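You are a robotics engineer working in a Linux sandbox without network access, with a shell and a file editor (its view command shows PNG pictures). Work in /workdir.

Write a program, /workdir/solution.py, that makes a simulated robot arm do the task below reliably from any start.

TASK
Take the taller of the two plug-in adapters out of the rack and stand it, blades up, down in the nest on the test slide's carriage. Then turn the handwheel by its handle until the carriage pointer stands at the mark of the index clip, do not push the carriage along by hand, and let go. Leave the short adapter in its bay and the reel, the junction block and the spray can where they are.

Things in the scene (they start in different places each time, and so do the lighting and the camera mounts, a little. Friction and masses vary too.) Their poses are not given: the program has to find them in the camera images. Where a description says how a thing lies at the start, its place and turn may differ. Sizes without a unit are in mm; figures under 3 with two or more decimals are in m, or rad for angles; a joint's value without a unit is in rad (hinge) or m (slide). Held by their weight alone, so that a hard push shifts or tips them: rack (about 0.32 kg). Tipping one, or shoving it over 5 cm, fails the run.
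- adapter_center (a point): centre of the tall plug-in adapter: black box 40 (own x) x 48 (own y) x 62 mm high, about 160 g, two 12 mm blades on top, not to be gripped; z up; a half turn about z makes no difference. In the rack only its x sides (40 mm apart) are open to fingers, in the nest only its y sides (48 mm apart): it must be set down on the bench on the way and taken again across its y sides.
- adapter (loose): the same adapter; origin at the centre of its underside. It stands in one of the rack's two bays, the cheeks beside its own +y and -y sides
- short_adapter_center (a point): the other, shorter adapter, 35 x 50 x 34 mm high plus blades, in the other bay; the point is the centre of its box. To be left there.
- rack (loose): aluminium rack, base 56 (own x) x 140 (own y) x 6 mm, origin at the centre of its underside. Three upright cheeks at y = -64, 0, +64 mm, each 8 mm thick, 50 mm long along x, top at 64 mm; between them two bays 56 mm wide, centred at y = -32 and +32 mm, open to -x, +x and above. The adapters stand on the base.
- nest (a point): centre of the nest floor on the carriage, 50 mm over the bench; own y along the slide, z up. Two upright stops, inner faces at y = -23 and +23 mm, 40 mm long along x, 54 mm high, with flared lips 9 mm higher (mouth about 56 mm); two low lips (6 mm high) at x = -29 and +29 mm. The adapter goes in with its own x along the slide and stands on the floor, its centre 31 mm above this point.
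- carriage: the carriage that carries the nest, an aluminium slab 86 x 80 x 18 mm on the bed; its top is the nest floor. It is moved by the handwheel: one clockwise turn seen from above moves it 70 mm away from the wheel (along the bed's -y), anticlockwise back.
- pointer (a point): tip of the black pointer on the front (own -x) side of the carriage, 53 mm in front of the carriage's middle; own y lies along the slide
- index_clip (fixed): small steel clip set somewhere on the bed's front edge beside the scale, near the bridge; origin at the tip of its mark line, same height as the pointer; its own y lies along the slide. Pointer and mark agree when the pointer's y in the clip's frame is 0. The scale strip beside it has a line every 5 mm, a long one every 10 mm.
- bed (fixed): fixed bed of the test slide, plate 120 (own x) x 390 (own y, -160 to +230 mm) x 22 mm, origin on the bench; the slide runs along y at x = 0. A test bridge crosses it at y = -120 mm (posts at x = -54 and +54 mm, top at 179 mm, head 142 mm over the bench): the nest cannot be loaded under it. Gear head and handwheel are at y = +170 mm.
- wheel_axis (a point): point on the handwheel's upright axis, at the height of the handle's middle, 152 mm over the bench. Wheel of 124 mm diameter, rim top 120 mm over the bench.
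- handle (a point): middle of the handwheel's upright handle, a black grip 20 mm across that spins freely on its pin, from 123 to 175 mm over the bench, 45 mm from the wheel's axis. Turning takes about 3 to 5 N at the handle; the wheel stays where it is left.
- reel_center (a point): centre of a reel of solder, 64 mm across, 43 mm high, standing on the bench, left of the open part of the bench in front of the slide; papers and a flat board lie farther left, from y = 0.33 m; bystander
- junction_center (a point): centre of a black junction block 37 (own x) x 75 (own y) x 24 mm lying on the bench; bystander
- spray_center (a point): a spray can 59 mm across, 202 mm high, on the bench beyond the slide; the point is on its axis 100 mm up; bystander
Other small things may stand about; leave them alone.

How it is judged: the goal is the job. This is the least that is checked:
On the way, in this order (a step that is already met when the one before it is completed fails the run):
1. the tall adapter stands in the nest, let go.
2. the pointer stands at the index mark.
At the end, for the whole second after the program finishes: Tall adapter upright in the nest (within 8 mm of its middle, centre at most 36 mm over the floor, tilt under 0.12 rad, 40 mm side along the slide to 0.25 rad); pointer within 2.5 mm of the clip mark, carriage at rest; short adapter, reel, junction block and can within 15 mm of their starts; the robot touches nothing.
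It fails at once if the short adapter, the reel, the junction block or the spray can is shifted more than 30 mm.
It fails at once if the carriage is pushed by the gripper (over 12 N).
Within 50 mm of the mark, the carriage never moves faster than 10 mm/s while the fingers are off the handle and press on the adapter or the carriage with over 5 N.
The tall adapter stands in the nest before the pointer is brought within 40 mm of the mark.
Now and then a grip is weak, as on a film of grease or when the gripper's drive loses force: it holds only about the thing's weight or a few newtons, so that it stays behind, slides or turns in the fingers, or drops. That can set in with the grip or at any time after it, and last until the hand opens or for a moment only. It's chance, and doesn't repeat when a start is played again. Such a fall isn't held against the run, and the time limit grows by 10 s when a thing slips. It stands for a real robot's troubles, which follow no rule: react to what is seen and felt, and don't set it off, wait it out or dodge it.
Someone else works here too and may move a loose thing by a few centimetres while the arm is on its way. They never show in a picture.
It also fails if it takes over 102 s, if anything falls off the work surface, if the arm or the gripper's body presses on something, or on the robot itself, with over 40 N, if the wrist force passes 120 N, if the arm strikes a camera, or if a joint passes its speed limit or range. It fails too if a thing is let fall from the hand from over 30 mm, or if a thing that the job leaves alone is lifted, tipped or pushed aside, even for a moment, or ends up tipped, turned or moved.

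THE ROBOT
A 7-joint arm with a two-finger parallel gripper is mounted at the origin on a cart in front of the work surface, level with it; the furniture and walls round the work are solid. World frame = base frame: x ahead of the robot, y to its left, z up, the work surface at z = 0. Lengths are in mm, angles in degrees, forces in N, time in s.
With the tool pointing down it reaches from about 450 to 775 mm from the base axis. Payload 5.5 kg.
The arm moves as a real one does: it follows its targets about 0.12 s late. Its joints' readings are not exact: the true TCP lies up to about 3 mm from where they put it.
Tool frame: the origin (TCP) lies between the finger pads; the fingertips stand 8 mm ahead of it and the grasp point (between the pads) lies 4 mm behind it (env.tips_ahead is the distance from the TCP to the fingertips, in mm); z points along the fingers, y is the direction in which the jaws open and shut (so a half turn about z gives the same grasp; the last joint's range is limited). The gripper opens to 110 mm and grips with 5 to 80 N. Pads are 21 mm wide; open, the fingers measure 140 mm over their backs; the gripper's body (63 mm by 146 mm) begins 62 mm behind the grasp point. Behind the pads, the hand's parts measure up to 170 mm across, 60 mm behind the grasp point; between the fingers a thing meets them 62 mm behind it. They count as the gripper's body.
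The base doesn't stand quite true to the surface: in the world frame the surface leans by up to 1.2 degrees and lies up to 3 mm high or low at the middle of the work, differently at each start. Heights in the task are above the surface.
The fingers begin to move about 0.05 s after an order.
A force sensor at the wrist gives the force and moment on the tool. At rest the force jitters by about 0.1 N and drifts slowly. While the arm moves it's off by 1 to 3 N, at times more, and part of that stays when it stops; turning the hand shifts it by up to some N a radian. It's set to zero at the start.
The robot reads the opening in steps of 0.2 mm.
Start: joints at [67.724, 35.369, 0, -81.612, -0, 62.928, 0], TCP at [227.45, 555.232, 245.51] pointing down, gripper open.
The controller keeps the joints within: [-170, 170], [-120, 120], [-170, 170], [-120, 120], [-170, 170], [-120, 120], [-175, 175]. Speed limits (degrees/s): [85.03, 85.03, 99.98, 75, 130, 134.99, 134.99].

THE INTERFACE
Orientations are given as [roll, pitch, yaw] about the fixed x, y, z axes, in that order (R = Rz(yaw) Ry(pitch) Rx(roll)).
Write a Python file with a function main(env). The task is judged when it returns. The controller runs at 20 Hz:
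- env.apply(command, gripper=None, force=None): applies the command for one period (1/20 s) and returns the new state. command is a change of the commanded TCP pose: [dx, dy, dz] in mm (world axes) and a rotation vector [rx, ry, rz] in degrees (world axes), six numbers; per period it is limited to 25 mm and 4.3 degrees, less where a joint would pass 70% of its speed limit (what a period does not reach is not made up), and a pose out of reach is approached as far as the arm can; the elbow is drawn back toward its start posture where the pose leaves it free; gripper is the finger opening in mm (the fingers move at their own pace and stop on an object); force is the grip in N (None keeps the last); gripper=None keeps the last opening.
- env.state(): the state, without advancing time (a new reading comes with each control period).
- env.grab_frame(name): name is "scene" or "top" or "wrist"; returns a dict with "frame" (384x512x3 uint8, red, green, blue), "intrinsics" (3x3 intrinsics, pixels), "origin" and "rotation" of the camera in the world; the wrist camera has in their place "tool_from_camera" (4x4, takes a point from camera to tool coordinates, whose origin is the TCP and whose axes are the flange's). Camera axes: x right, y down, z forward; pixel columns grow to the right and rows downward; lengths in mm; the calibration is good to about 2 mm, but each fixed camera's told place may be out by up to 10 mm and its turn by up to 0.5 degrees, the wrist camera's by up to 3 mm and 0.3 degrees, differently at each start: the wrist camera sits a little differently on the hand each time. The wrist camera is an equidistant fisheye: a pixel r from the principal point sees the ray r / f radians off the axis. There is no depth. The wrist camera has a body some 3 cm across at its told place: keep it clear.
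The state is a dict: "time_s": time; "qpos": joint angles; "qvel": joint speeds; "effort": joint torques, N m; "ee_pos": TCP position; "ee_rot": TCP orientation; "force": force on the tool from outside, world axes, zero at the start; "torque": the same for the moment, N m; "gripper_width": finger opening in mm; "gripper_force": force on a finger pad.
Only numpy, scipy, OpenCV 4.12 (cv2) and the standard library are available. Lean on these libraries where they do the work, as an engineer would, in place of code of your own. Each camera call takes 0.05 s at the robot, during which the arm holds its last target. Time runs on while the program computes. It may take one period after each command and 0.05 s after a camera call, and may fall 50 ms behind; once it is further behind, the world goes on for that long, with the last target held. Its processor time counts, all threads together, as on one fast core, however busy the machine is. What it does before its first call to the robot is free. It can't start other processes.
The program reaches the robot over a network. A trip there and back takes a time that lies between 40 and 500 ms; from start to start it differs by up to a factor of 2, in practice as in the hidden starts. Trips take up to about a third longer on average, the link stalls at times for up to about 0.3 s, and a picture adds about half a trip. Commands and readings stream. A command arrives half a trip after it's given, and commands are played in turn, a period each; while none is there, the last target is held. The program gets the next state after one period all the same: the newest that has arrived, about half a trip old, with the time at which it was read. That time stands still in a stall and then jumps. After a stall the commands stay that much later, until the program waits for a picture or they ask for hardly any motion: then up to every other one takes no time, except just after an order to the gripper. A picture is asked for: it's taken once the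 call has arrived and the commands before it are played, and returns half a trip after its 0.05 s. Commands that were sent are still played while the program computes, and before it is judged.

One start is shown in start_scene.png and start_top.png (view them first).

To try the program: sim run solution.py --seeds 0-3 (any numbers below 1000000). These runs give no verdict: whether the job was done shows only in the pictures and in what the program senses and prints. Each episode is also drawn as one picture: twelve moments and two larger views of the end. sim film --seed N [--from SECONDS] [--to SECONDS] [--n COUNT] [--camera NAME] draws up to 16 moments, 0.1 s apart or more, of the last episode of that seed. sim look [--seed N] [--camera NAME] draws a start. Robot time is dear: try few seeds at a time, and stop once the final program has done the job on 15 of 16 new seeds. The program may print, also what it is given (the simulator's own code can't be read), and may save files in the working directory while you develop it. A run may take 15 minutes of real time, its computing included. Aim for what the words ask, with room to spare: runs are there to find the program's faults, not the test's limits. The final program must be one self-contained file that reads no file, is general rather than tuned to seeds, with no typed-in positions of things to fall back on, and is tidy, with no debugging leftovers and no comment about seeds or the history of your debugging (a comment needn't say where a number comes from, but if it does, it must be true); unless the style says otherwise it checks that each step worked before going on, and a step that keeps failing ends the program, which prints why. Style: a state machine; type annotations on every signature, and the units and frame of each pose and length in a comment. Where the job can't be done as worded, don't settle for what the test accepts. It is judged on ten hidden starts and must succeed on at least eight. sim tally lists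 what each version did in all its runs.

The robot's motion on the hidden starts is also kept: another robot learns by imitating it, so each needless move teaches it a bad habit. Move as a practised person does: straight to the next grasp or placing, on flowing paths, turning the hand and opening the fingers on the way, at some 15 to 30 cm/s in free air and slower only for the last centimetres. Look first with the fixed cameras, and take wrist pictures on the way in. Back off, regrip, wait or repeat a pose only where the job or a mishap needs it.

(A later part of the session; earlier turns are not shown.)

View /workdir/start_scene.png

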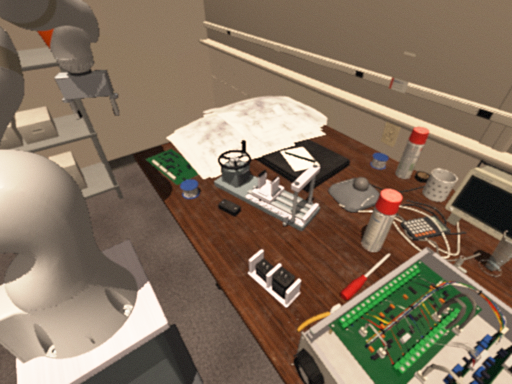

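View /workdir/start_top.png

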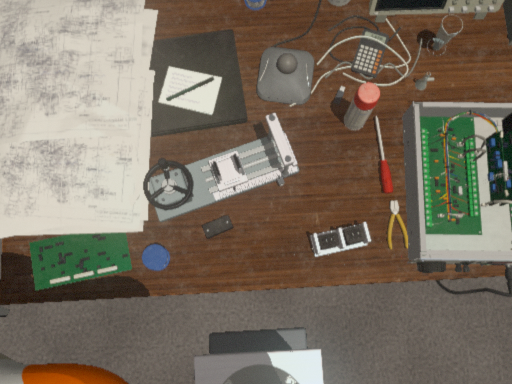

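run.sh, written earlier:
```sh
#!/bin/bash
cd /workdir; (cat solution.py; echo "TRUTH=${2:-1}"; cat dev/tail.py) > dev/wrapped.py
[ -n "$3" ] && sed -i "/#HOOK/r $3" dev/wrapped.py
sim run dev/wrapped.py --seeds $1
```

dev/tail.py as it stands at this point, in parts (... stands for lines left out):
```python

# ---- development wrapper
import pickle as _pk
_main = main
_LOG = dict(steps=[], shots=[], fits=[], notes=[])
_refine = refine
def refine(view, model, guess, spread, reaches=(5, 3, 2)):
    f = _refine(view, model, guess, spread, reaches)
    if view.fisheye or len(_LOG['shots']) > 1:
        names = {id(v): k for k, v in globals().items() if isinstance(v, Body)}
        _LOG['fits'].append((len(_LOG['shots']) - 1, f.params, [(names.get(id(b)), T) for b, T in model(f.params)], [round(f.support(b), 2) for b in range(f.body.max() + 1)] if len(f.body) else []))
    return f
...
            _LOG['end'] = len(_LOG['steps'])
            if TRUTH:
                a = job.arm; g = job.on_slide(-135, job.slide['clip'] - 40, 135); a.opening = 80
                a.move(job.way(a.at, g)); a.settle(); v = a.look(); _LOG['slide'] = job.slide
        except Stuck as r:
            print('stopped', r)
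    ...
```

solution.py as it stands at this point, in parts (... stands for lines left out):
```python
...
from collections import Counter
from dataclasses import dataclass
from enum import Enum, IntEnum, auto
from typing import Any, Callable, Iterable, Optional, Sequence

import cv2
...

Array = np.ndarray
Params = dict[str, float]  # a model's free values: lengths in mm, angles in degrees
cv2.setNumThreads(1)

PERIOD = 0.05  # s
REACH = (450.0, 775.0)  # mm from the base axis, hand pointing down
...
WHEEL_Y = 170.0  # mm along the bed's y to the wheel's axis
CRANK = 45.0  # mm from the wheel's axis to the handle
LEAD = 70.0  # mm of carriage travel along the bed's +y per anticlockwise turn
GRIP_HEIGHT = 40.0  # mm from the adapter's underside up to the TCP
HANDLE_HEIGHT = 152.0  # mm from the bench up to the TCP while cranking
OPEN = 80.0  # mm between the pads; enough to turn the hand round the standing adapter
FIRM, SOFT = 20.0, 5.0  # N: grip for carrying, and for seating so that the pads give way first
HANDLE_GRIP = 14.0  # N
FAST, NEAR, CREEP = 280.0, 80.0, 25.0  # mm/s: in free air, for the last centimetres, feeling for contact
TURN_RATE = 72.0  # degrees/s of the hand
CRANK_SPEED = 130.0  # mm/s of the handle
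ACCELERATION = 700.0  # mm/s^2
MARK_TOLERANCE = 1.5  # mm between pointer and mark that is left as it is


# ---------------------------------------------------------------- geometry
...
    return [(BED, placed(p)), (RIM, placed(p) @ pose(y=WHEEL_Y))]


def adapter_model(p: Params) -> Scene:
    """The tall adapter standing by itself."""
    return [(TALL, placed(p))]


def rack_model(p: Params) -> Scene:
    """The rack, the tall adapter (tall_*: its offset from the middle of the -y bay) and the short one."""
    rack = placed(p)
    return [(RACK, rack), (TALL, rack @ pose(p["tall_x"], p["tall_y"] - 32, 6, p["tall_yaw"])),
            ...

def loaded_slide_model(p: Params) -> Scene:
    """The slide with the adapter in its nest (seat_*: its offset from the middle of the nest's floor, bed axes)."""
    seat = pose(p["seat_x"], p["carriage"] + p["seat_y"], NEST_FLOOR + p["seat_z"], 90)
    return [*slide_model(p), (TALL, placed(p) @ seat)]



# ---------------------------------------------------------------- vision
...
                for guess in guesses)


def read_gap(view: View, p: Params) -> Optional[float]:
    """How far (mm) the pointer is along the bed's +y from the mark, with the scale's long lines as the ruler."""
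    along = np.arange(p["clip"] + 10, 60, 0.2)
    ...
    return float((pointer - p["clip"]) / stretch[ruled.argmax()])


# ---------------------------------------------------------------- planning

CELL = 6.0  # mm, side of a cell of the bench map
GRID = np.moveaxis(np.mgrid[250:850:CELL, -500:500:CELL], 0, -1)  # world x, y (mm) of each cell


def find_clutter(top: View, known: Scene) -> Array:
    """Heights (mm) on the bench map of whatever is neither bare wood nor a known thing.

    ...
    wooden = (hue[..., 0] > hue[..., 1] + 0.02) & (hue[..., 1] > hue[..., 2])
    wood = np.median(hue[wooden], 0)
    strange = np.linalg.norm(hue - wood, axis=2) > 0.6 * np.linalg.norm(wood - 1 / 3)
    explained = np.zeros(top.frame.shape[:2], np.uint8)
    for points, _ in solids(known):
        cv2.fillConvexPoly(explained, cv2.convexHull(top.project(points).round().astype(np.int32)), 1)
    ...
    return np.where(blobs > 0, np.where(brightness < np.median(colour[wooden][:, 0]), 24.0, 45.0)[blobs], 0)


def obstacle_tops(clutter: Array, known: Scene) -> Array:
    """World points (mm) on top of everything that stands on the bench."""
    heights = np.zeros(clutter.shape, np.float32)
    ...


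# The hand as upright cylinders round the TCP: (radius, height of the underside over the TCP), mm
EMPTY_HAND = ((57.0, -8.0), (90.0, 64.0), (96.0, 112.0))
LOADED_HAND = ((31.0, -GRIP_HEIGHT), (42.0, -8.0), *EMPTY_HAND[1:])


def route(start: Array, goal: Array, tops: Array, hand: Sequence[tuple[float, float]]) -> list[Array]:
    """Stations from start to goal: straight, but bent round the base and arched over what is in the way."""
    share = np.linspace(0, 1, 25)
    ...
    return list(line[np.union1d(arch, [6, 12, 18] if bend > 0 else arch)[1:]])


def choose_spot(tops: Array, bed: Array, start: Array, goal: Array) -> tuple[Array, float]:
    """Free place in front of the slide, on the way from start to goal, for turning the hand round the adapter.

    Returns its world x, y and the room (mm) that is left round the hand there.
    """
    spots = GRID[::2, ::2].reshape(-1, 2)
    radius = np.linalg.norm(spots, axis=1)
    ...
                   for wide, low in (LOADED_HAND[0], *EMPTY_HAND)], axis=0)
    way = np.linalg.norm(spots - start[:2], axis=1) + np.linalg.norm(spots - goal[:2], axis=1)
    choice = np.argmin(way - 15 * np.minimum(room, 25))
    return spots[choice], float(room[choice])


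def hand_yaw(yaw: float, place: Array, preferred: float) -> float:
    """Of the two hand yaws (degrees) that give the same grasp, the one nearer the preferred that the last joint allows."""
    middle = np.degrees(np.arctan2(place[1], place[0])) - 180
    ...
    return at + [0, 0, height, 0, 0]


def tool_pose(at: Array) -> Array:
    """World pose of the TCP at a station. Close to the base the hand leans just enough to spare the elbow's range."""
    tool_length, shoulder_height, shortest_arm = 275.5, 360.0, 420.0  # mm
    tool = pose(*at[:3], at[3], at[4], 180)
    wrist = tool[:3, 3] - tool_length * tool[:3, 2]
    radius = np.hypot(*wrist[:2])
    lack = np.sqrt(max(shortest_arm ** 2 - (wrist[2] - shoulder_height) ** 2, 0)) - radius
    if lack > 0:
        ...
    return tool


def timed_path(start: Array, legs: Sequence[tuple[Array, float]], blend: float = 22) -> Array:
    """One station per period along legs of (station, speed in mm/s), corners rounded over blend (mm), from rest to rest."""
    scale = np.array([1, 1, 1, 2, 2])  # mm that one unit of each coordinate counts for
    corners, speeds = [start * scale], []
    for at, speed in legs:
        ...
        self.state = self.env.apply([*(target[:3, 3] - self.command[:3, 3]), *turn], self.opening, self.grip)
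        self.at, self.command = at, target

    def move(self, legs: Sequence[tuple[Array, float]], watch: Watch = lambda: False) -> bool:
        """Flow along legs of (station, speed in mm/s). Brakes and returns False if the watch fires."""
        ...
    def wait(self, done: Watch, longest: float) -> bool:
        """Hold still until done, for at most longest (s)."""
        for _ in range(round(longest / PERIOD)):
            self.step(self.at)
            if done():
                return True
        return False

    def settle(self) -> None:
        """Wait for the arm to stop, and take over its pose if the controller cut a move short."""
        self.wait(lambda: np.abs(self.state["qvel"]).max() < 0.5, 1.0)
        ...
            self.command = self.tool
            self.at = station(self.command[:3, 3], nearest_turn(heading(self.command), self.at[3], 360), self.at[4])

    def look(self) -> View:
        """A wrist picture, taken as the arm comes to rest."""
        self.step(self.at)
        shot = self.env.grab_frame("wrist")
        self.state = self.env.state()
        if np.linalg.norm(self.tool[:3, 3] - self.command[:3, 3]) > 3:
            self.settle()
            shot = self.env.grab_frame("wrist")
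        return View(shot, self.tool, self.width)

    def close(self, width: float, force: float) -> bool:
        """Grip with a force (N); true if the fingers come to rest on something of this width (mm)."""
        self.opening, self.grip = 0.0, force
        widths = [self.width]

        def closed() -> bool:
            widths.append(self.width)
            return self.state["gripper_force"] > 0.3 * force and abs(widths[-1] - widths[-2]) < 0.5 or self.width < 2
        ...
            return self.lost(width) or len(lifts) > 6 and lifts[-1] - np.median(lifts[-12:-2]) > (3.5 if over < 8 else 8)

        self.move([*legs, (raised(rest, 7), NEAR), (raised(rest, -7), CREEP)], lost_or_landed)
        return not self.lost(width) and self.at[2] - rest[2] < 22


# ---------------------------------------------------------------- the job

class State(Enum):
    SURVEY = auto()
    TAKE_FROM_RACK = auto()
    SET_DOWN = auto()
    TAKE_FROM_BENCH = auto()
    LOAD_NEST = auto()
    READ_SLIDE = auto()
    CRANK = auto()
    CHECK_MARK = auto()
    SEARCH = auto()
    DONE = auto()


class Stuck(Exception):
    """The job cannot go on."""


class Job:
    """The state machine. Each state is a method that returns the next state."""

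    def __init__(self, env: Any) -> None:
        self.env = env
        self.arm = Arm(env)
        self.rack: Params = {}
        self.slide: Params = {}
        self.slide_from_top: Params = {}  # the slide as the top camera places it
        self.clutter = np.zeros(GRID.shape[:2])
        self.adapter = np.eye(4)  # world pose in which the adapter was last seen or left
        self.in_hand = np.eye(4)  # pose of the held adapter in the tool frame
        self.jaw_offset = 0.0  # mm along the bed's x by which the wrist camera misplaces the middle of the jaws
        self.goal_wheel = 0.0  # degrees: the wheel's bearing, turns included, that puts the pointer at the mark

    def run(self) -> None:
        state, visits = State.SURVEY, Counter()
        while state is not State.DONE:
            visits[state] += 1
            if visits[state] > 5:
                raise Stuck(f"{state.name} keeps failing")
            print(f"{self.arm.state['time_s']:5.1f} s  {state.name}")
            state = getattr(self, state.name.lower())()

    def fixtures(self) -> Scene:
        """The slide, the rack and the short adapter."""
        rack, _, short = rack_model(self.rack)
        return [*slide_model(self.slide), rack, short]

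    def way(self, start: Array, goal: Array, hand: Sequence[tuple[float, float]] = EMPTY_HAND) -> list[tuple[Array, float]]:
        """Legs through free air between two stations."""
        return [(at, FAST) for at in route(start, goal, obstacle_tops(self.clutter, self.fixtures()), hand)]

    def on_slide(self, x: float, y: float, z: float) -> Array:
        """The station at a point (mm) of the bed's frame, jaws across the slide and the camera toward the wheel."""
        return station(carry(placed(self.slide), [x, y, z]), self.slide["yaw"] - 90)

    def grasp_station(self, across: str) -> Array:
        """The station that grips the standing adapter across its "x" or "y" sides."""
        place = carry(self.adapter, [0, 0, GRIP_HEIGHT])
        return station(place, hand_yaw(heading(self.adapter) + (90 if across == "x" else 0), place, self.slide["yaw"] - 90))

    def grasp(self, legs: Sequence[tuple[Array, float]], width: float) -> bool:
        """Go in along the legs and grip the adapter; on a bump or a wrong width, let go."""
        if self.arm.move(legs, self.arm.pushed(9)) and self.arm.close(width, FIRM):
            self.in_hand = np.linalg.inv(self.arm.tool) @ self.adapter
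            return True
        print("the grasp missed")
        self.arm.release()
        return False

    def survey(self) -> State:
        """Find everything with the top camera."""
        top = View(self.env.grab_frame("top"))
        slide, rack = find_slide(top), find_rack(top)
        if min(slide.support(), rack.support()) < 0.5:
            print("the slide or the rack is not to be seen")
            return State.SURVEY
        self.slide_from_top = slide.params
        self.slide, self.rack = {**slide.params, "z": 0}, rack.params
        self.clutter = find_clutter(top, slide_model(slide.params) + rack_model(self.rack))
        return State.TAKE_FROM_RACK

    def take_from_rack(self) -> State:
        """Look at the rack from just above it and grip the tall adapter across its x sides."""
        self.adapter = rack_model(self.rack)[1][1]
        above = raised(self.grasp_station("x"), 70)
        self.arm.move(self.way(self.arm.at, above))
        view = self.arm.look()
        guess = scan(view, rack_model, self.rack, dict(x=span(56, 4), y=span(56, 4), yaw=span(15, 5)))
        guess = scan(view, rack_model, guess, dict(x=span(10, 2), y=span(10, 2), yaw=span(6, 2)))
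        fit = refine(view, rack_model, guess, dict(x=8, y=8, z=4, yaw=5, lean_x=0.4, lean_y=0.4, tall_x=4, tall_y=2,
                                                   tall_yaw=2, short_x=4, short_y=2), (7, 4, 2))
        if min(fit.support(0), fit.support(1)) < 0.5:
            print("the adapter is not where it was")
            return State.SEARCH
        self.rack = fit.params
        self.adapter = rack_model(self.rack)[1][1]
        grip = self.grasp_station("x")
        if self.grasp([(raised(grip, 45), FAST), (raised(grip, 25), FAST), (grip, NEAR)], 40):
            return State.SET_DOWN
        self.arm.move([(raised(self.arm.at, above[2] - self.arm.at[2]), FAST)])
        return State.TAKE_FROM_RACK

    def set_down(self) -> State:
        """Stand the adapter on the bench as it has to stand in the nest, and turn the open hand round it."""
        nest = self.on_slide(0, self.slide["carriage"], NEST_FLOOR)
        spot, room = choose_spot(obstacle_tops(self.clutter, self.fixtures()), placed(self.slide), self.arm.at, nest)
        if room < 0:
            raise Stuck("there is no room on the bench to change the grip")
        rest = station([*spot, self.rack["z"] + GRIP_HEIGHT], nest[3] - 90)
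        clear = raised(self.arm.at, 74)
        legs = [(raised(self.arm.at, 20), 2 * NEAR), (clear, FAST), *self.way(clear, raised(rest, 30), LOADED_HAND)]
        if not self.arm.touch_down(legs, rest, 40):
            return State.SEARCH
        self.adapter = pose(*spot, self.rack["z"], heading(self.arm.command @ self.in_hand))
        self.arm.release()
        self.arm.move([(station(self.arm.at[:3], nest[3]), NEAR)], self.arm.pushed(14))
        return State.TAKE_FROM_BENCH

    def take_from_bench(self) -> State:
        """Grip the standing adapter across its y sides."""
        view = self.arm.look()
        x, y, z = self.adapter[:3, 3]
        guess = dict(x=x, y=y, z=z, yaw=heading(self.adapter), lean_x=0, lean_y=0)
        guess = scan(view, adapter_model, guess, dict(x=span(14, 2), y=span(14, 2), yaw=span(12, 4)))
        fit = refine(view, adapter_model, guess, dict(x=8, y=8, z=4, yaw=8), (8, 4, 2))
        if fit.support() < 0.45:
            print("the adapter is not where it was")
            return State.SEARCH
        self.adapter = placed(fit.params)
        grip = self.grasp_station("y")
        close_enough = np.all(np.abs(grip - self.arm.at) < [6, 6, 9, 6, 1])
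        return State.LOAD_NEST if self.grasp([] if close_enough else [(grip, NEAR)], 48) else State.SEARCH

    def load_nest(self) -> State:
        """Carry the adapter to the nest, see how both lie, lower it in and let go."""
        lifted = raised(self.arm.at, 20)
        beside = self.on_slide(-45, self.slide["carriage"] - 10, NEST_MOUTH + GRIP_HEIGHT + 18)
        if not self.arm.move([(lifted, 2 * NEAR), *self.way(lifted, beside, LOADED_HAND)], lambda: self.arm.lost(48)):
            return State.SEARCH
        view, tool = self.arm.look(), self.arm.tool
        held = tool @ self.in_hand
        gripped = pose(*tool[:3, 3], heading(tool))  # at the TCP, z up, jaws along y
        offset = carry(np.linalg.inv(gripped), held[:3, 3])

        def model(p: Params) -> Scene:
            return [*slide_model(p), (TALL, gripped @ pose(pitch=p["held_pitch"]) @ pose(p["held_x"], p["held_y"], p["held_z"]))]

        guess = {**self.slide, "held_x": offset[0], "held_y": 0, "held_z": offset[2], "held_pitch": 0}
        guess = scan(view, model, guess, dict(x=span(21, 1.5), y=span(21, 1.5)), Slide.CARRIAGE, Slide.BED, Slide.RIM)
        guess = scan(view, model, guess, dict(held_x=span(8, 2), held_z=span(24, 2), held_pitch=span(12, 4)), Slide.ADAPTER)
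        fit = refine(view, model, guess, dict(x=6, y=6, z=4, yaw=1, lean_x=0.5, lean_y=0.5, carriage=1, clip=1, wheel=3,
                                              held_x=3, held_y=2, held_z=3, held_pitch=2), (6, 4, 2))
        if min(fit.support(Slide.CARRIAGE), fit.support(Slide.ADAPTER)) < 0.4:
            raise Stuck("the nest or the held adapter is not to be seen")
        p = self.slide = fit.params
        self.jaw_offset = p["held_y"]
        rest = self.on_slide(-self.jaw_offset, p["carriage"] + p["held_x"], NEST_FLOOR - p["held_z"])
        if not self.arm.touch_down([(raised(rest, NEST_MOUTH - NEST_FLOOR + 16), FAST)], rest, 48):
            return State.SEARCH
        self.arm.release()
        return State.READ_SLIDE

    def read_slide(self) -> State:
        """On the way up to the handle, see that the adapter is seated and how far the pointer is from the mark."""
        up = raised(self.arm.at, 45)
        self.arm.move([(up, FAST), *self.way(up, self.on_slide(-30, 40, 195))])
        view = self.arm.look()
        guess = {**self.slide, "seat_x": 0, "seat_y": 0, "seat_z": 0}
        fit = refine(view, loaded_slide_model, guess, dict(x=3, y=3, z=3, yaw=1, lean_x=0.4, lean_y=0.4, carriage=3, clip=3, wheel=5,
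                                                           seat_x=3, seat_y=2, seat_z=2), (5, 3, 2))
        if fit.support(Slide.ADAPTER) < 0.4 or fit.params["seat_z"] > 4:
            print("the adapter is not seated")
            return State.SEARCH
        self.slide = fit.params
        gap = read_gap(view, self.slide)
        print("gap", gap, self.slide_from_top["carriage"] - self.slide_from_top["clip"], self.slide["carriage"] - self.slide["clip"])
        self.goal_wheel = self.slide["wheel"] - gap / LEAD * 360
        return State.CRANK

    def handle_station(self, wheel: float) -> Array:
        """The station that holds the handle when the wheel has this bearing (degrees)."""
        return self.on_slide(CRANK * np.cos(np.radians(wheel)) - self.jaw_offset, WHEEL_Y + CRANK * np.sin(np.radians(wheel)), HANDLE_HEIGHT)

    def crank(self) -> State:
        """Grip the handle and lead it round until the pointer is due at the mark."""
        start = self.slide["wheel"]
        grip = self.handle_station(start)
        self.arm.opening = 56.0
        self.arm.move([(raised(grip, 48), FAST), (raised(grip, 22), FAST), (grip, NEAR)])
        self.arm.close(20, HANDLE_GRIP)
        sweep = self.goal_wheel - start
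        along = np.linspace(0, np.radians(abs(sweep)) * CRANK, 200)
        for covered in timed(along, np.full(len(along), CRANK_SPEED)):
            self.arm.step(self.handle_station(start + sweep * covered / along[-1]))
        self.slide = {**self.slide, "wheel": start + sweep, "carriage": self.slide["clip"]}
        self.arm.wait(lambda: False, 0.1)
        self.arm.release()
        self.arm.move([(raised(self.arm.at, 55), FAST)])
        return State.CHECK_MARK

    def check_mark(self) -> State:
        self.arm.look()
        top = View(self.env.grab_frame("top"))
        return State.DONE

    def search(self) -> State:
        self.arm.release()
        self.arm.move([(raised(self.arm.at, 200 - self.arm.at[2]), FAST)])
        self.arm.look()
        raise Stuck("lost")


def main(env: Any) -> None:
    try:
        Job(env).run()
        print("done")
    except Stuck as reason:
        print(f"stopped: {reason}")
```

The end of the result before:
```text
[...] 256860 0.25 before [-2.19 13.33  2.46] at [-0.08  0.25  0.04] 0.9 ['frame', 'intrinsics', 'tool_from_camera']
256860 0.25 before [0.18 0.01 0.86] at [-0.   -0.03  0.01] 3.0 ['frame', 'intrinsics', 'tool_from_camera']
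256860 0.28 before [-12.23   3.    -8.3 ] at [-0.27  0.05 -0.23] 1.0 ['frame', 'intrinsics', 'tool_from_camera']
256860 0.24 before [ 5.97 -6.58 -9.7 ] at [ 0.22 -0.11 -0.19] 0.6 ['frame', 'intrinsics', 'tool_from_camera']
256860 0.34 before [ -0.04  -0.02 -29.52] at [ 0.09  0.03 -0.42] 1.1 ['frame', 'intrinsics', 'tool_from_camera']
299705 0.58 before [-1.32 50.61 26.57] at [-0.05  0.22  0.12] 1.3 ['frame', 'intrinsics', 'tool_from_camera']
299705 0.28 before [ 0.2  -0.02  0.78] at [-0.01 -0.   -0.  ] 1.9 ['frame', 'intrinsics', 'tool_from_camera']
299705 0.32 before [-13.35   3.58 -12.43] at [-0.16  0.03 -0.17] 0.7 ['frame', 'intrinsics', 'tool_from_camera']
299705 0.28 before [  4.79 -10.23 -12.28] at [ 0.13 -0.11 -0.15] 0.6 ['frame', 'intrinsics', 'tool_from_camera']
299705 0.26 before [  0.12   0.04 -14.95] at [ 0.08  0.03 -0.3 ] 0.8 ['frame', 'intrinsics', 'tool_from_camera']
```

```bash
cd /workdir; python3 - <<'E'
s=open('solution.py').read()
def rep(a,b):
    global s
    assert s.count(a)==1,a
    s=s.replace(a,b)
def between(a,b,new):
    global s
    i=s.index(a);j=s.index(b,i);s=s[:i]+new+s[j:]
between('def adapter_model','def rack_model','''def adapter_model(p: Params) -> Scene:
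    """The tall adapter on the bench, centred on x, y: standing, or tipped (90) toward its yaw onto an x (0) or y (90) side."""
    height = 31 if not p["tipped"] else 24 if p["side"] else 20
    return [(TALL, placed(p) @ pose(z=height, pitch=p["tipped"]) @ pose(z=-31, yaw=p["side"]))]


''')
rep('''    seat = pose(p["seat_x"], p["carriage"] + p["seat_y"], NEST_FLOOR + p["seat_z"], 90)
    return [*slide_model(p), (TALL, placed(p) @ seat)]

''','''    centre = pose(p["seat_x"], p["carriage"] + p["seat_y"], NEST_FLOOR + 31 + p["seat_z"], pitch=p["seat_tilt"])
    return [*slide_model(p), (TALL, placed(p) @ centre @ pose(z=-31, yaw=90))]
''')
rep('''def read_gap(''','''def fit_rack(view: View, rack: Params) -> Fit:
    """The rack and its adapters in a wrist picture; it may have been moved by some centimetres."""
    guess = scan(view, rack_model, rack, dict(x=span(56, 4), y=span(56, 4), yaw=span(15, 5)))
    guess = scan(view, rack_model, guess, dict(x=span(10, 2), y=span(10, 2), yaw=span(6, 2)))
    guess = scan(view, rack_model, guess, dict(tall_x=span(16, 1)), Rack.TALL)
    return refine(view, rack_model, guess, dict(x=8, y=8, z=4, yaw=5, lean_x=0.4, lean_y=0.4, tall_x=4, tall_y=2,
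                                                tall_yaw=2, short_x=4, short_y=2), (7, 4, 2))


def fit_loaded_slide(view: View, slide: Params) -> Fit:
    """The slide and the adapter in its nest, in a wrist picture."""
    guess = scan(view, slide_model, slide, dict(x=span(16, 2), y=span(16, 2)))
    guess = {**guess, "seat_x": 0, "seat_y": 0, "seat_z": 0, "seat_tilt": 0}
    guess = scan(view, loaded_slide_model, guess, dict(seat_x=span(16, 2), seat_y=span(3, 1.5)), Slide.ADAPTER)
    return refine(view, loaded_slide_model, guess, dict(x=3, y=3, z=3, yaw=1, lean_x=0.4, lean_y=0.4, carriage=3, clip=3,
                                                        wheel=5, seat_x=3, seat_y=2, seat_z=2, seat_tilt=2))


def fit_adapter(view: View, guess: Params, doubt: float) -> Fit:
    """The adapter on the bench in a wrist picture, within doubt (mm) of the guess."""
    guess = scan(view, adapter_model, guess, dict(x=span(doubt, doubt / 7), y=span(doubt, doubt / 7), yaw=span(12, 6)))
    return refine(view, adapter_model, guess, dict(x=8, y=8, z=3, yaw=8), (8, 4, 2))


def read_gap(''')
rep('def rack_model(','''class Rack(IntEnum):
    """The order of the bodies in the rack's model."""
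    FRAME = 0
    TALL = 1
    SHORT = 2


def rack_model(''')
between('''    explained = np.zeros(top''','    _, blobs','''    strange &= ~covered(top, solids(known), pixels)
''')
rep('''def find_clutter(''','''def covered(view: View, parts: Sequence[tuple[Array, Tone]], pixels: Array) -> Array:
    """Which of the pixels lie on or next to these parts."""
    mask = np.zeros(view.frame.shape[:2], np.uint8)
    for points, _ in parts:
        cv2.fillConvexPoly(mask, cv2.convexHull(view.project(points).round().astype(np.int32)), 1)
    return cv2.remap(cv2.dilate(mask, np.ones((7, 7))), pixels, None, cv2.INTER_NEAREST, borderValue=1) > 0


def find_clutter(''')
rep('''def obstacle_tops(''','''def find_dropped(view: View, known: Scene, clutter: Array, bench: float) -> Fit:
    """The adapter, standing or lying on the bench (at world z = bench, mm), where a wrist picture shows a new black thing."""
    pixels = view.project(np.dstack([GRID, np.full(GRID.shape[:2], bench + 30)])).astype(np.float32)
    warmth = cv2.remap(view.channels[WARMTH], pixels, None, cv2.INTER_LINEAR)
    others = covered(view, [part for part in solids(known) if part[1] == Tone.BLACK] + solids(view.hand), pixels)
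    others |= cv2.dilate(clutter, np.ones((3, 3))) > 0
    ordinary = np.median(warmth[~others])
    darkness = cv2.blur(np.where(others, 0, np.maximum(ordinary - warmth, 0) ** 2), (7, 7))
    attitudes = [(0, 0, yaw) for yaw in range(0, 180, 30)] + [(90, side, yaw) for side in (0, 90) for yaw in range(0, 360, 30)]
    fits = []
    for _ in range(3):
        x, y = GRID.reshape(-1, 2)[darkness.argmax()]
        darkness[np.linalg.norm(GRID - [x, y], axis=2) < 50] = 0
        fits += [fit_adapter(view, dict(x=x, y=y, z=bench, yaw=yaw, lean_x=0, lean_y=0, tipped=tipped, side=side), 24)
                 for tipped, side, yaw in attitudes]
        if best(fits).support() > 0.7:
            break
    return best(fits)


def obstacle_tops(''')
rep('''def route(''','''# The open hand and the wrist as balls, for grasps at any attitude: tool-frame x, y, z and radius, mm
HAND_BALLS = np.array([*[(0, y, z, 12) for y in (-46, 46) for z in (-2, -22, -44)], *[(0, y, -96, 34) for y in (-54, -18, 18, 54)],
                       (-78, 6, -129, 22), (0, 0, -160, 55), (0, 0, -215, 70), (0, 0, -275, 80)], float)
TOOL_LENGTH, SHOULDER_HEIGHT, SHORTEST_ARM = 275.5, 360.0, 420.0  # mm: TCP to wrist, world z, shoulder to wrist


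def room_at(at: Array, tops: Array) -> float:
    """Distance (mm) between the open hand at a station and the nearest thing on the bench."""
    balls = carry(tool_pose(at), HAND_BALLS[:, :3])
    distance = np.hypot(cdist(balls[:, :2], tops[:, :2]), np.maximum(balls[:, 2:] - tops[:, 2], 0))
    return float((distance - HAND_BALLS[:, 3:]).min())


def route(''')
rep('''    tool_length, shoulder_height, shortest_arm = 275.5, 360.0, 420.0  # mm
''','')
s=s.replace('tool_length','TOOL_LENGTH').replace('shoulder_height','SHOULDER_HEIGHT').replace('shortest_arm','SHORTEST_ARM')
rep('''def hand_yaw(''','''def choose_tilt(tops: Array, spot: Array) -> Array:
    """Station near a free spot (world x, y) at which the hand, laid well over, stands a lying adapter nearly upright."""
    options = []
    for x, y, yaw in product(spot[0] + span(30, 15), spot[1] + span(120, 30), range(-285, -230, 10)):
        at = station(np.array([x, y, 42.0]), yaw, 68)
        wrist = carry(pose(*at, 180), [0, 0, -TOOL_LENGTH])
        if np.linalg.norm(wrist - [0, 0, SHOULDER_HEIGHT]) > SHORTEST_ARM and np.hypot(x, y) > REACH[0] - 25:
            options.append((min(room_at(at, tops), cdist([[x, y]], tops[:, :2]).min() - 45), at))
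    room, at = max(options, key=lambda option: option[0])
    if room < 5:
        raise Stuck("there is no room to stand the adapter up")
    return at


def hand_yaw(''')
rep('from typing','from itertools import product\nfrom typing')
between('class Stuck','class Job','')
rep('''cv2.setNumThreads(1)
''','''Legs = Sequence[tuple[Array, float]]  # a path: stations, each with the speed (mm/s) toward it
cv2.setNumThreads(1)
''')
s=s.replace('legs: Sequence[tuple[Array, float]]','legs: Legs').replace('-> list[tuple[Array, float]]:','-> Legs:')
rep('''MARK_TOLERANCE = 1.5  # mm between pointer and mark that is left as it is
''','''MARK_TOLERANCE = 1.0  # mm between pointer and mark that is left as it is
ATTEMPTS = 6  # times a state may be entered


class Stuck(Exception):
    """The job cannot go on."""
''')
rep('TURN_RATE = 72.0  # degrees/s of the hand','TURN_RATE = 70.0  # degrees/s of the hand\'s yaw; its pitch changes half as fast')
rep('[1, 1, 1, 2, 2]','[1, 1, 1, 2, 4]')
between('    def settle(','    def close(','''    def look(self) -> View:
        """A wrist picture, taken as the arm comes to rest. Also takes over its pose if the controller cut a move short."""
        def at_rest() -> bool:
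            return np.abs(self.state["qvel"]).max() < 3

        self.pause(0.15)
        shot = self.env.grab_frame("wrist")
        self.state = self.env.state()
        if at_rest() or self.wait(at_rest, 0.6):
            miss = np.linalg.inv(self.command) @ self.tool
            if np.linalg.norm(miss[:3, 3]) > 1.5 or Rotation.from_matrix(miss[:3, :3]).magnitude() > np.radians(1):
                self.command = self.tool
                self.at = station(self.command[:3, 3], nearest_turn(heading(self.command), self.at[3], 360))
        return View(shot, self.tool, self.width)

''')
rep('''    def look(self)''','''    def pause(self, duration: float) -> None:
        """Hold still for a time (s)."""
        self.wait(lambda: False, duration)

    def look(self)''')
rep('''        self.step(self.at)
        self.step(self.at)
''','''        self.pause(0.1)
''')
between('class State(Enum)','def main','''class State(Enum):
    SURVEY = auto()
    TAKE_FROM_RACK = auto()
    SET_DOWN = auto()
    REGRIP = auto()
    LOAD_NEST = auto()
    READ_SLIDE = auto()
    CRANK = auto()
    CHECK_MARK = auto()
    DONE = auto()
    # after a mishap only
    SEARCH = auto()
    PICK_UP = auto()
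    STAND_UP = auto()


class Job:
    """The state machine. Each state is the method of its name, which returns the next state."""

    def __init__(self, env: Any) -> None:
        self.env = env
        self.arm = Arm(env)
        self.visits: Counter[State] = Counter()
        self.rack: Params = {}  # world frame, as last seen
        self.slide: Params = {}  # world frame, as last seen
        self.slide_from_top: Params = {}  # world frame, as the top camera saw it at the start
        self.clutter = np.zeros(GRID.shape[:2])  # mm high, on the bench map
        self.adapter = np.eye(4)  # world pose in which the adapter was last seen or left
        self.in_hand = np.eye(4)  # pose of the held adapter in the tool frame
        self.jaw_offset = 0.0  # mm along the bed's x by which the wrist camera misplaces the middle of the jaws
        self.goal_wheel = 0.0  # degrees: the wheel's bearing, turns included, that puts the pointer at the mark

    def run(self) -> None:
        """Step through the states until the job is done."""
        state = State.SURVEY
        while state is not State.DONE:
            self.visits[state] += 1
            if self.visits[state] > ATTEMPTS:
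                raise Stuck(f"{state.name} keeps failing")
            print(f"{self.arm.state['time_s']:5.1f} s  {state.name}")
            state = getattr(self, state.name.lower())()

    def fixtures(self) -> Scene:
        """The slide, the rack and the short adapter."""
        rack, _, short = rack_model(self.rack)
        return [*slide_model(self.slide), rack, short]

    def tops(self) -> Array:
        """World points (mm) on top of everything but the tall adapter."""
        return obstacle_tops(self.clutter, self.fixtures())

    def way(self, start: Array, goal: Array, hand: Hand = EMPTY_HAND) -> Legs:
        """Legs through free air between two stations."""
        return [(at, FAST) for at in route(start, goal, self.tops(), hand)]

    def on_slide(self, x: float, y: float, z: float) -> Array:
        """The station at a point (mm) of the bed's frame, jaws across the slide and the camera toward the wheel."""
        return station(carry(placed(self.slide), [x, y, z]), self.slide["yaw"] - 90)

    def handle_station(self, wheel: float) -> Array:
        """The station that holds the handle when the wheel has this bearing (degrees)."""
        x, y = CRANK * np.cos(np.radians(wheel)), CRANK * np.sin(np.radians(wheel))
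        return self.on_slide(x - self.jaw_offset, WHEEL_Y + y, HANDLE_HEIGHT)

    def grasp_station(self, width: float) -> Array:
        """The station that grips the standing adapter across the sides that are this far (mm) apart."""
        place = carry(self.adapter, [0, 0, GRIP_HEIGHT])
        return station(place, hand_yaw(heading(self.adapter) + (90 if width == ACROSS_X else 0), place, self.slide["yaw"] - 90))

    def grasp(self, legs: Legs, width: float) -> bool:
        """Go in along the legs and grip the adapter, this wide (mm); on a bump or another width, let go."""
        if self.arm.move(legs, self.arm.pushed(10)) and self.arm.close(width, FIRM):
            self.in_hand = np.linalg.inv(self.arm.tool) @ self.adapter
            return True
        print("the grasp missed")
        self.arm.release()
        return False

    def slipped(self) -> State:
        """The adapter is no longer properly in the hand: open the hand, and decide where to look for it."""
        print("the adapter slipped")
        where = self.arm.tool[:3, 3]
        self.arm.pause(0.25)
        if self.arm.width > 3:  # caught by a corner or a blade: it must not fall
            self.arm.grip = SOFT
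            self.arm.move([(raised(self.arm.at, 20 - self.arm.at[2]), 2 * CREEP)], self.arm.pushed(4))
        self.arm.release()
        self.adapter = pose(*where[:2])
        if np.linalg.norm(where[:2] - rack_model(self.rack)[Rack.TALL][1][:2, 3]) < 10:
            return State.TAKE_FROM_RACK
        if np.linalg.norm(where[:2] - self.on_slide(0, self.slide["carriage"], NEST_FLOOR)[:2]) < 10:
            return State.READ_SLIDE
        return State.SEARCH

    def survey(self) -> State:
        """Find everything with the top camera."""
        top = View(self.env.grab_frame("top"))
        slide, rack = find_slide(top), find_rack(top)
        if min(slide.support(), rack.support()) < 0.45:
            print("the slide or the rack is not to be seen")
            return State.SURVEY
        self.slide_from_top = slide.params
        self.slide, self.rack = {**slide.params, "z": 0}, rack.params
        self.clutter = find_clutter(top, slide_model(slide.params) + rack_model(self.rack))
        return State.TAKE_FROM_RACK

    def take_from_rack(self) -> State:
        """Look at the rack from just above it and grip the tall adapter across its x sides."""
        self.adapter = rack_model(self.rack)[Rack.TALL][1]
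        self.arm.move(self.way(self.arm.at, raised(self.grasp_station(ACROSS_X), 70)))
        fit = fit_rack(self.arm.look(), self.rack)
        if min(fit.support(Rack.FRAME), fit.support(Rack.TALL)) < 0.55:
            print("the adapter is not where it was")
            return State.SEARCH
        self.rack = fit.params
        self.adapter = rack_model(self.rack)[Rack.TALL][1]
        if self.grasp(descent(self.grasp_station(ACROSS_X)), ACROSS_X):
            return State.SET_DOWN
        self.arm.move([(raised(self.arm.at, 45), FAST)])
        return State.TAKE_FROM_RACK

    def set_down(self) -> State:
        """Stand the adapter on the bench as it has to stand in the nest, and turn the open hand round it."""
        nest = self.on_slide(0, self.slide["carriage"], NEST_FLOOR)
        spot = choose_spot(self.tops(), placed(self.slide), self.arm.at, nest)
        rest = station([*spot, self.rack["z"] + GRIP_HEIGHT], nest[3] - 90)
        clear = raised(self.arm.at, 76)
        legs = [(raised(self.arm.at, 20), 2 * NEAR), (clear, FAST), *self.way(clear, raised(rest, 30), LOADED_HAND)]
        self.arm.touch_down(legs, rest, ACROSS_X)
        if self.arm.lost(ACROSS_X):
            return self.slipped()
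        if np.linalg.norm(self.arm.at[:3] - rest[:3]) > 32:
            print("the adapter met something on its way")
            self.arm.grip = FIRM
            return State.SET_DOWN
        self.adapter = pose(*self.arm.at[:2], self.rack["z"], heading(self.arm.command @ self.in_hand))
        self.arm.release()
        return State.REGRIP if self.arm.move([(station(self.arm.at[:3], nest[3]), NEAR)], self.arm.pushed(14)) else State.SEARCH

    def regrip(self) -> State:
        """See that the adapter stands between the fingers and grip it across its y sides."""
        x, y, z = self.adapter[:3, 3]
        guess = dict(x=x, y=y, z=z, yaw=heading(self.adapter), lean_x=0, lean_y=0, tipped=0, side=0)
        fit = fit_adapter(self.arm.look(), guess, 14)
        if fit.support() < 0.45:
            print("the adapter is not where it was")
            return State.SEARCH
        self.adapter = placed(fit.params)
        grip = self.grasp_station(ACROSS_Y)
        there = np.all(np.abs(grip - self.arm.at) < [6, 6, 9, 6, 1])
        return State.LOAD_NEST if self.grasp([] if there else [(grip, NEAR)], ACROSS_Y) else State.SEARCH

    def load_nest(self) -> State:
        """Carry the adapter over the nest, see how both lie, lower it in and let go."""
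        lifted = raised(self.arm.at, 20)
        over = self.on_slide(-5, self.slide["carriage"] - 10, NEST_MOUTH + GRIP_HEIGHT + 20)
        self.arm.move([(lifted, 2 * NEAR), *self.way(lifted, over, LOADED_HAND)], lambda: self.arm.lost(ACROSS_Y))
        view = None if self.arm.lost(ACROSS_Y) else self.arm.look()
        if self.arm.lost(ACROSS_Y):
            return self.slipped()
        fit = fit_nest_and_load(view, self.slide, self.arm.tool, self.in_hand)
        if min(fit.support(Slide.BED, Slide.CARRIAGE), fit.support(Slide.ADAPTER)) < 0.4:
            print("the nest or the held adapter is not clear in the picture")
            return State.LOAD_NEST
        p = self.slide = fit.params
        self.jaw_offset = p["held_y"]
        rest = self.on_slide(-self.jaw_offset, p["carriage"] + p["held_x"], NEST_FLOOR - p["held_z"])
        rest[4] = -p["held_pitch"] if abs(p["held_pitch"]) > 3 else 0
        self.arm.touch_down([(raised(rest, NEST_MOUTH - NEST_FLOOR + 12), FAST)], rest, ACROSS_Y)
        if self.arm.lost(ACROSS_Y):
            return self.slipped()
        if self.arm.at[2] - rest[2] > 22:
            print("the adapter caught on the nest")
            self.arm.grip = FIRM
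            return State.LOAD_NEST
        self.arm.release()
        return State.READ_SLIDE

    def read_slide(self) -> State:
        """On the way up to the handle, see that the adapter is seated and how far the pointer is from the mark."""
        clear = raised(self.arm.at, max(NEST_MOUTH + 22 - self.arm.at[2], 0))
        self.arm.move([(clear, FAST), *self.way(clear, self.on_slide(-30, 40, 195))])
        view = self.arm.look()
        fit = fit_loaded_slide(view, self.slide)
        self.adapter = loaded_slide_model(fit.params)[Slide.ADAPTER][1]
        if fit.support(Slide.ADAPTER) < 0.55:
            print("the adapter is not in the nest")
            return State.SEARCH
        p = self.slide = fit.params
        if p["seat_z"] > 3.5 or abs(p["seat_x"]) > 6.5 or abs(p["seat_tilt"]) > 4.5:
            print("the adapter is not seated")
            return State.PICK_UP
        gaps = [read_gap(view, p), p["carriage"] - p["clip"], self.slide_from_top["carriage"] - self.slide_from_top["clip"]]
        self.goal_wheel = p["wheel"] - np.median([gap for gap in gaps if gap is not None]) / LEAD * 360
        return State.CRANK

    def crank(self) -> State:
        """Grip the handle, lead it round until the pointer is due at the mark, and let go."""
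        start = wheel = self.slide["wheel"]
        self.arm.opening = 56.0
        if self.arm.move(descent(self.handle_station(start), 48), self.arm.pushed(10)) and self.arm.close(20, HANDLE_GRIP):
            jammed = self.arm.pushed(40)
            arc = np.linspace(0, np.radians(abs(self.goal_wheel - start)) * CRANK, 200)
            for share in timed(arc, np.full(len(arc), CRANK_SPEED)) / arc[-1]:
                wheel = start + share * (self.goal_wheel - start)
                self.arm.step(self.handle_station(wheel))
                if self.arm.lost(20) or jammed():
                    print("the handle slipped or jammed")
                    break
            self.arm.pause(0.1)
        self.slide = {**self.slide, "wheel": wheel, "carriage": self.slide["carriage"] + (wheel - start) / 360 * LEAD}
        self.arm.release()
        self.arm.move([(raised(self.arm.at, self.handle_station(wheel)[2] + 50 - self.arm.at[2]), FAST)])
        return State.CHECK_MARK

    def check_mark(self) -> State:
        """See that the wheel has come round as far as it should, and that the top camera agrees about the carriage."""
        view = self.arm.look()
        fit = refine(view, slide_model, find_handle(view, slide_model, self.slide), dict(x=3, y=3, z=3, wheel=5))
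        if fit.support(Slide.SPOKES, Slide.HANDLE) < 0.4:
            print("the handle is not to be seen")
            self.arm.move([(self.on_slide(0, WHEEL_Y - 50, 230), FAST)])
            return State.CHECK_MARK
        self.slide = {**fit.params, "wheel": nearest_turn(fit.params["wheel"], self.slide["wheel"], 360)}
        if abs(self.slide["wheel"] - self.goal_wheel) / 360 * LEAD > MARK_TOLERANCE:
            return State.CRANK
        gap = gap_from_top(View(self.env.grab_frame("top")), {**self.slide, **self.slide_from_top})
        if gap is not None and abs(gap) > 4.5:
            self.goal_wheel = self.slide["wheel"] - gap / LEAD * 360
            return State.CRANK
        return State.DONE

    def search(self) -> State:
        """Look down on where the adapter was last, a little further along the bench each time this fails."""
        aside = (-50, -50, 70, -170, -50, 70)[self.visits[State.SEARCH] - 1]  # mm along the world's y
        place = self.adapter[:2, 3] + [0, aside]
        place *= max(1, (REACH[0] - 20) / np.linalg.norm(place))
        clear = raised(self.arm.at, max(130 - self.arm.at[2], 0))
        self.arm.move([(clear, FAST), *self.way(clear, station([*place, 200], hand_yaw(-90, place, -90)))])
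        view = self.arm.look()
        rack = fit_rack(view, self.rack)
        if rack.support(Rack.FRAME) > 0.6 and rack.body.size > 150:
            self.rack = rack.params
            if rack.support(Rack.TALL) > 0.65:
                return State.TAKE_FROM_RACK
        if fit_loaded_slide(view, self.slide).support(Slide.ADAPTER) > 0.65:
            return State.READ_SLIDE
        fit = find_dropped(view, self.fixtures(), self.clutter, self.rack["z"])
        if fit.support() < 0.6:
            print("the adapter is not to be seen")
            return State.SEARCH
        self.adapter = adapter_model(fit.params)[0][1]
        return State.STAND_UP if fit.params["tipped"] else State.PICK_UP

    def pick_up(self) -> State:
        """Grip the standing adapter: across its y sides if the fingers have room there, else across its x sides."""
        for width, then in ((ACROSS_Y, State.LOAD_NEST), (ACROSS_X, State.SET_DOWN)):
            grip = self.grasp_station(width)
            if room_at(grip, self.tops()) > 0:
                self.arm.move(self.way(self.arm.at, raised(grip, 55)))
                return then if self.grasp(descent(grip), width) else State.SEARCH
        raise Stuck("the fingers have no room round the adapter")

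    def stand_up(self) -> State:
        """Grip the lying adapter from above, lay the hand over until the adapter is nearly upright, and stand it down."""
        width = ACROSS_Y if abs(self.adapter[2, 0]) > 0.5 else ACROSS_X
        place = carry(self.adapter, [0, 0, 33])
        base_ward = np.degrees(np.arctan2(-self.adapter[1, 2], -self.adapter[0, 2]))
        grip = station(place, nearest_turn(base_ward, np.degrees(np.arctan2(place[1], place[0])) - 180, 360))
        tops = self.tops()
        if room_at(grip, tops) < 0:
            raise Stuck("the fingers have no room round the lying adapter")
        rest = choose_tilt(tops, choose_spot(tops, placed(self.slide), grip, grip))
        self.arm.move(self.way(self.arm.at, raised(grip, 70)))
        if not self.grasp(descent(grip), width):
            return State.SEARCH
        shell = carry(tool_pose(rest) @ self.in_hand, TALL.vertices[0])
        rest = raised(rest, self.rack["z"] - shell[:, 2].min())
        clear, level = raised(grip, 90), station([*rest[:2], 130], rest[3])
        legs = [(clear, FAST), *self.way(clear, level, LOADED_HAND), (raised(rest, 60), NEAR)]
        if self.arm.move(legs, lambda: self.arm.lost(width)):
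            self.arm.touch_down([], rest, width)
        if self.arm.lost(width):
            return self.slipped()
        self.arm.release()
        self.arm.pause(0.3)
        self.arm.move([(raised(rest, 80), 2 * NEAR), (raised(level, 60), FAST)])
        self.adapter = pose(*rest[:2])
        return State.SEARCH


''')
rep('''    def touch_down(self, legs: Legs, rest: Array, width: float) -> bool:
        """Carry a thing of this width (mm) along the legs and lower it until it stands, at about the station rest."""''','''    def touch_down(self, legs: Legs, rest: Array, width: float) -> None:
        """Carry a thing of this width (mm) along the legs and down to about the station rest; stops when it lands or slips."""''')
rep('''        return not self.lost(width) and self.at[2] - rest[2] < 22
''','')
rep('''def tool_pose(''','''def descent(grip: Array, height: float = 45) -> Legs:
    """Legs that come straight down on a station from a height (mm) above it, slowly at the end."""
    return [(raised(grip, height), FAST), (raised(grip, 22), FAST), (grip, NEAR)]


def tool_pose(''')
rep('''GRIP_HEIGHT = 40.0''','''ACROSS_X, ACROSS_Y = 40.0, 48.0  # mm over the adapter's own x and y sides
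GRIP_HEIGHT = 40.0''')
rep('''-> tuple[Array, float]:
    """Free place in front of the slide, on the way from start to goal, for turning the hand round the adapter.

    Returns its world x, y and the room (mm) that is left round the hand there.
    """''','''-> Array:
    """World x, y (mm) of a place in front of the slide, on the way from start to goal, with room to turn the hand."""''')
rep('''    return spots[choice], float(room[choice])''','''    if room[choice] < -5:
        raise Stuck("there is no room on the bench to change the grip")
    return spots[choice]''')
rep('hand: Sequence[tuple[float, float]]) -> list','hand: Hand) -> list')
rep('EMPTY_HAND = (','Hand = Sequence[tuple[float, float]]\nEMPTY_HAND = (')
rep('''def fit_loaded_slide(''','''def fit_nest_and_load(view: View, slide: Params, tool: Array, in_hand: Array) -> Fit:
    """The slide, and the adapter in the hand above it, in a wrist picture.

    held_* place the adapter's underside in a frame at the TCP that has z up and the jaws along y.
    """
    level = pose(*tool[:3, 3], heading(tool))
    x, _, z = carry(np.linalg.inv(level) @ tool, in_hand[:3, 3])

    def model(p: Params) -> Scene:
        return [*slide_model(p), (TALL, level @ pose(pitch=p["held_pitch"]) @ pose(p["held_x"], p["held_y"], p["held_z"]))]

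    guess = {**slide, "held_x": x, "held_y": 0, "held_z": z, "held_pitch": 0}
    guess = scan(view, model, guess, dict(x=span(24, 1.5), y=span(24, 1.5)), Slide.BED, Slide.CARRIAGE, Slide.RIM)
    guess = scan(view, model, guess, dict(held_x=span(8, 2), held_z=span(24, 2), held_pitch=span(16, 4)), Slide.ADAPTER)
    return refine(view, model, guess, dict(x=6, y=6, z=4, yaw=1, lean_x=0.5, lean_y=0.5, carriage=1, clip=1, wheel=3,
                                           held_x=3, held_y=2, held_z=3, held_pitch=2), (6, 4, 2))


def fit_loaded_slide(''')
rep('''

# ---------------------------------------------------------------- planning''','''

def gap_from_top(top: View, slide: Params) -> Optional[float]:
    """The same gap (mm), coarsely, for a loaded carriage near the mark; None if the arm hides it."""
    guess = scan(top, loaded_slide_model, {**slide, "carriage": slide["clip"]}, dict(carriage=span(15, 1)), Slide.CARRIAGE, Slide.ADAPTER)
    fit = refine(top, loaded_slide_model, guess, dict(carriage=5), (2, 2))
    seen = min(fit.support(Slide.CARRIAGE, Slide.ADAPTER), fit.support(Slide.CLIP)) > 0.6
    return fit.params["carriage"] - fit.params["clip"] if seen else None


# ---------------------------------------------------------------- planning''')
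open('solution.py','w').write(s)
t=open('dev/tail.py').read().replace("a.settle(); ","")
t=t.replace("_main = main\n","""_main = main
_rg, _gt = read_gap, gap_from_top
def read_gap(v, p):
    g = _rg(v, p); print('gaps', g, p['carriage'] - p['clip'], 'seat', [round(float(p['seat_' + k]), 1) for k in ('x', 'y', 'z', 'tilt')]); return g
def gap_from_top(v, p):
    g = _gt(v, p); print('top gap', g); return g
""")
open('dev/tail.py','w').write(t)
E
sed -i 's/fs\[-1\]/fs[-1] if len(fs)<20 else max(fs[2:],key=lambda x:sum(x[3][:1]))/' dev/show.py
dev/run.sh 5-10
```

```text
seed 5: ran (26.54 s, 0.71 s of it while the program computed)
  peaks (forces smoothed over 0.04 s; joint_speed as a share of its limit): {'wrist_N': 32.43, 'joint_speed': 0.63}
  printed:
      0.0 s  SURVEY
    data/r259596.pkl
      0.0 s  TAKE_FROM_RACK
      5.4 s  SET_DOWN
      9.6 s  REGRIP
     10.4 s  LOAD_NEST
     13.8 s  READ_SLIDE
    gaps 128.98120672601553 130.2024228789286 seat [1.6, -2.2, 0.1, 0.0]
     15.1 s  CRANK
     22.0 s  CHECK_MARK
    top gap None
    done 22.3833
seed 6: ran (26.72 s, 0.6 s of it while the program computed)
  peaks (forces smoothed over 0.04 s; joint_speed as a share of its limit): {'wrist_N': 17.02, 'joint_speed': 0.63}
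  printed:
      0.0 s  SURVEY
    data/r285383.pkl
      0.0 s  TAKE_FROM_RACK
      5.8 s  SET_DOWN
     10.1 s  REGRIP
     10.9 s  LOAD_NEST
     14.6 s  READ_SLIDE
    gaps 96.53808110781526 99.15458356381981 seat [1.1, -1.5, -0.1, 0.2]
     16.2 s  CRANK
     21.9 s  CHECK_MARK
    top gap None
    done 22.45
seed 7: ran (26.06 s, 0.62 s of it while the program computed)
  peaks (forces smoothed over 0.04 s; joint_speed as a share of its limit): {'wrist_N': 21.26, 'joint_speed': 0.51}
  printed:
      0.0 s  SURVEY
    data/r267684.pkl
      0.0 s  TAKE_FROM_RACK
      5.4 s  SET_DOWN
      9.9 s  REGRIP
     11.0 s  LOAD_NEST
     14.5 s  READ_SLIDE
    gaps 86.76616915422994 88.79539200153916 seat [2.1, -2.9, -0.3, 0.1]
     16.0 s  CRANK
     21.4 s  CHECK_MARK
    top gap -2.035506627952131
    done 21.8
seed 8: ran (30.77 s, 0.7 s of it while the program computed)
  peaks (forces smoothed over 0.04 s; joint_speed as a share of its limit): {'wrist_N': 34.39, 'joint_speed': 0.63}
  printed:
      0.0 s  SURVEY
    data/r267693.pkl
      0.0 s  TAKE_FROM_RACK
      5.6 s  SET_DOWN
      9.8 s  REGRIP
     10.7 s  LOAD_NEST
     14.4 s  READ_SLIDE
    gaps 125.22255192878501 127.80569305731242 seat [1.8, -1.1, 0.8, 0.1]
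     15.7 s  CRANK
    the handle slipped or jammed
     19.9 s  CHECK_MARK
     20.3 s  CRANK
     26.0 s  CHECK_MARK
    top gap -0.4546280592999352
    done 26.5333
seed 9: ran (27.07 s, 0.66 s of it while the program computed)
  peaks (forces smoothed over 0.04 s; joint_speed as a share of its limit): {'wrist_N': 38.58, 'joint_speed': 0.6}
  printed:
      0.0 s  SURVEY
    data/r278275.pkl
      0.0 s  TAKE_FROM_RACK
      5.3 s  SET_DOWN
      9.8 s  REGRIP
     10.7 s  LOAD_NEST
     14.3 s  READ_SLIDE
    gaps 123.79072063178837 126.82712471279704 seat [1.0, -0.8, 0.3, 0.4]
     15.6 s  CRANK
     22.4 s  CHECK_MARK
    top gap 0.46253435851757274
    done 22.7667
seed 10: ran (27.07 s, 0.66 s of it while the program computed)
  peaks (forces smoothed over 0.04 s; joint_speed as a share of its limit): {'wrist_N': 14.0, 'joint_speed': 0.6}
  printed:
      0.0 s  SURVEY
    data/r291358.pkl
      0.0 s  TAKE_FROM_RACK
      5.7 s  SET_DOWN
     10.1 s  REGRIP
     11.1 s  LOAD_NEST
     14.9 s  READ_SLIDE
    gaps 110.62562065541353 111.5705252675139 seat [0.9, -2.0, -0.3, -0.1]
     16.3 s  CRANK
     22.5 s  CHECK_MARK
    top gap -1.1370503368970333
    done 22.9167
seed 5 drawn, picture: /workdir/pics/film_26_5.png
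seed 6 drawn, picture: /workdir/pics/film_26_6.png
seed 7 drawn, picture: /workdir/pics/film_26_7.png
seed 8 drawn, picture: /workdir/pics/film_26_8.png
seed 9 drawn, picture: /workdir/pics/film_26_9.png
seed 10 drawn, picture: /workdir/pics/film_26_10.png
6 run
```

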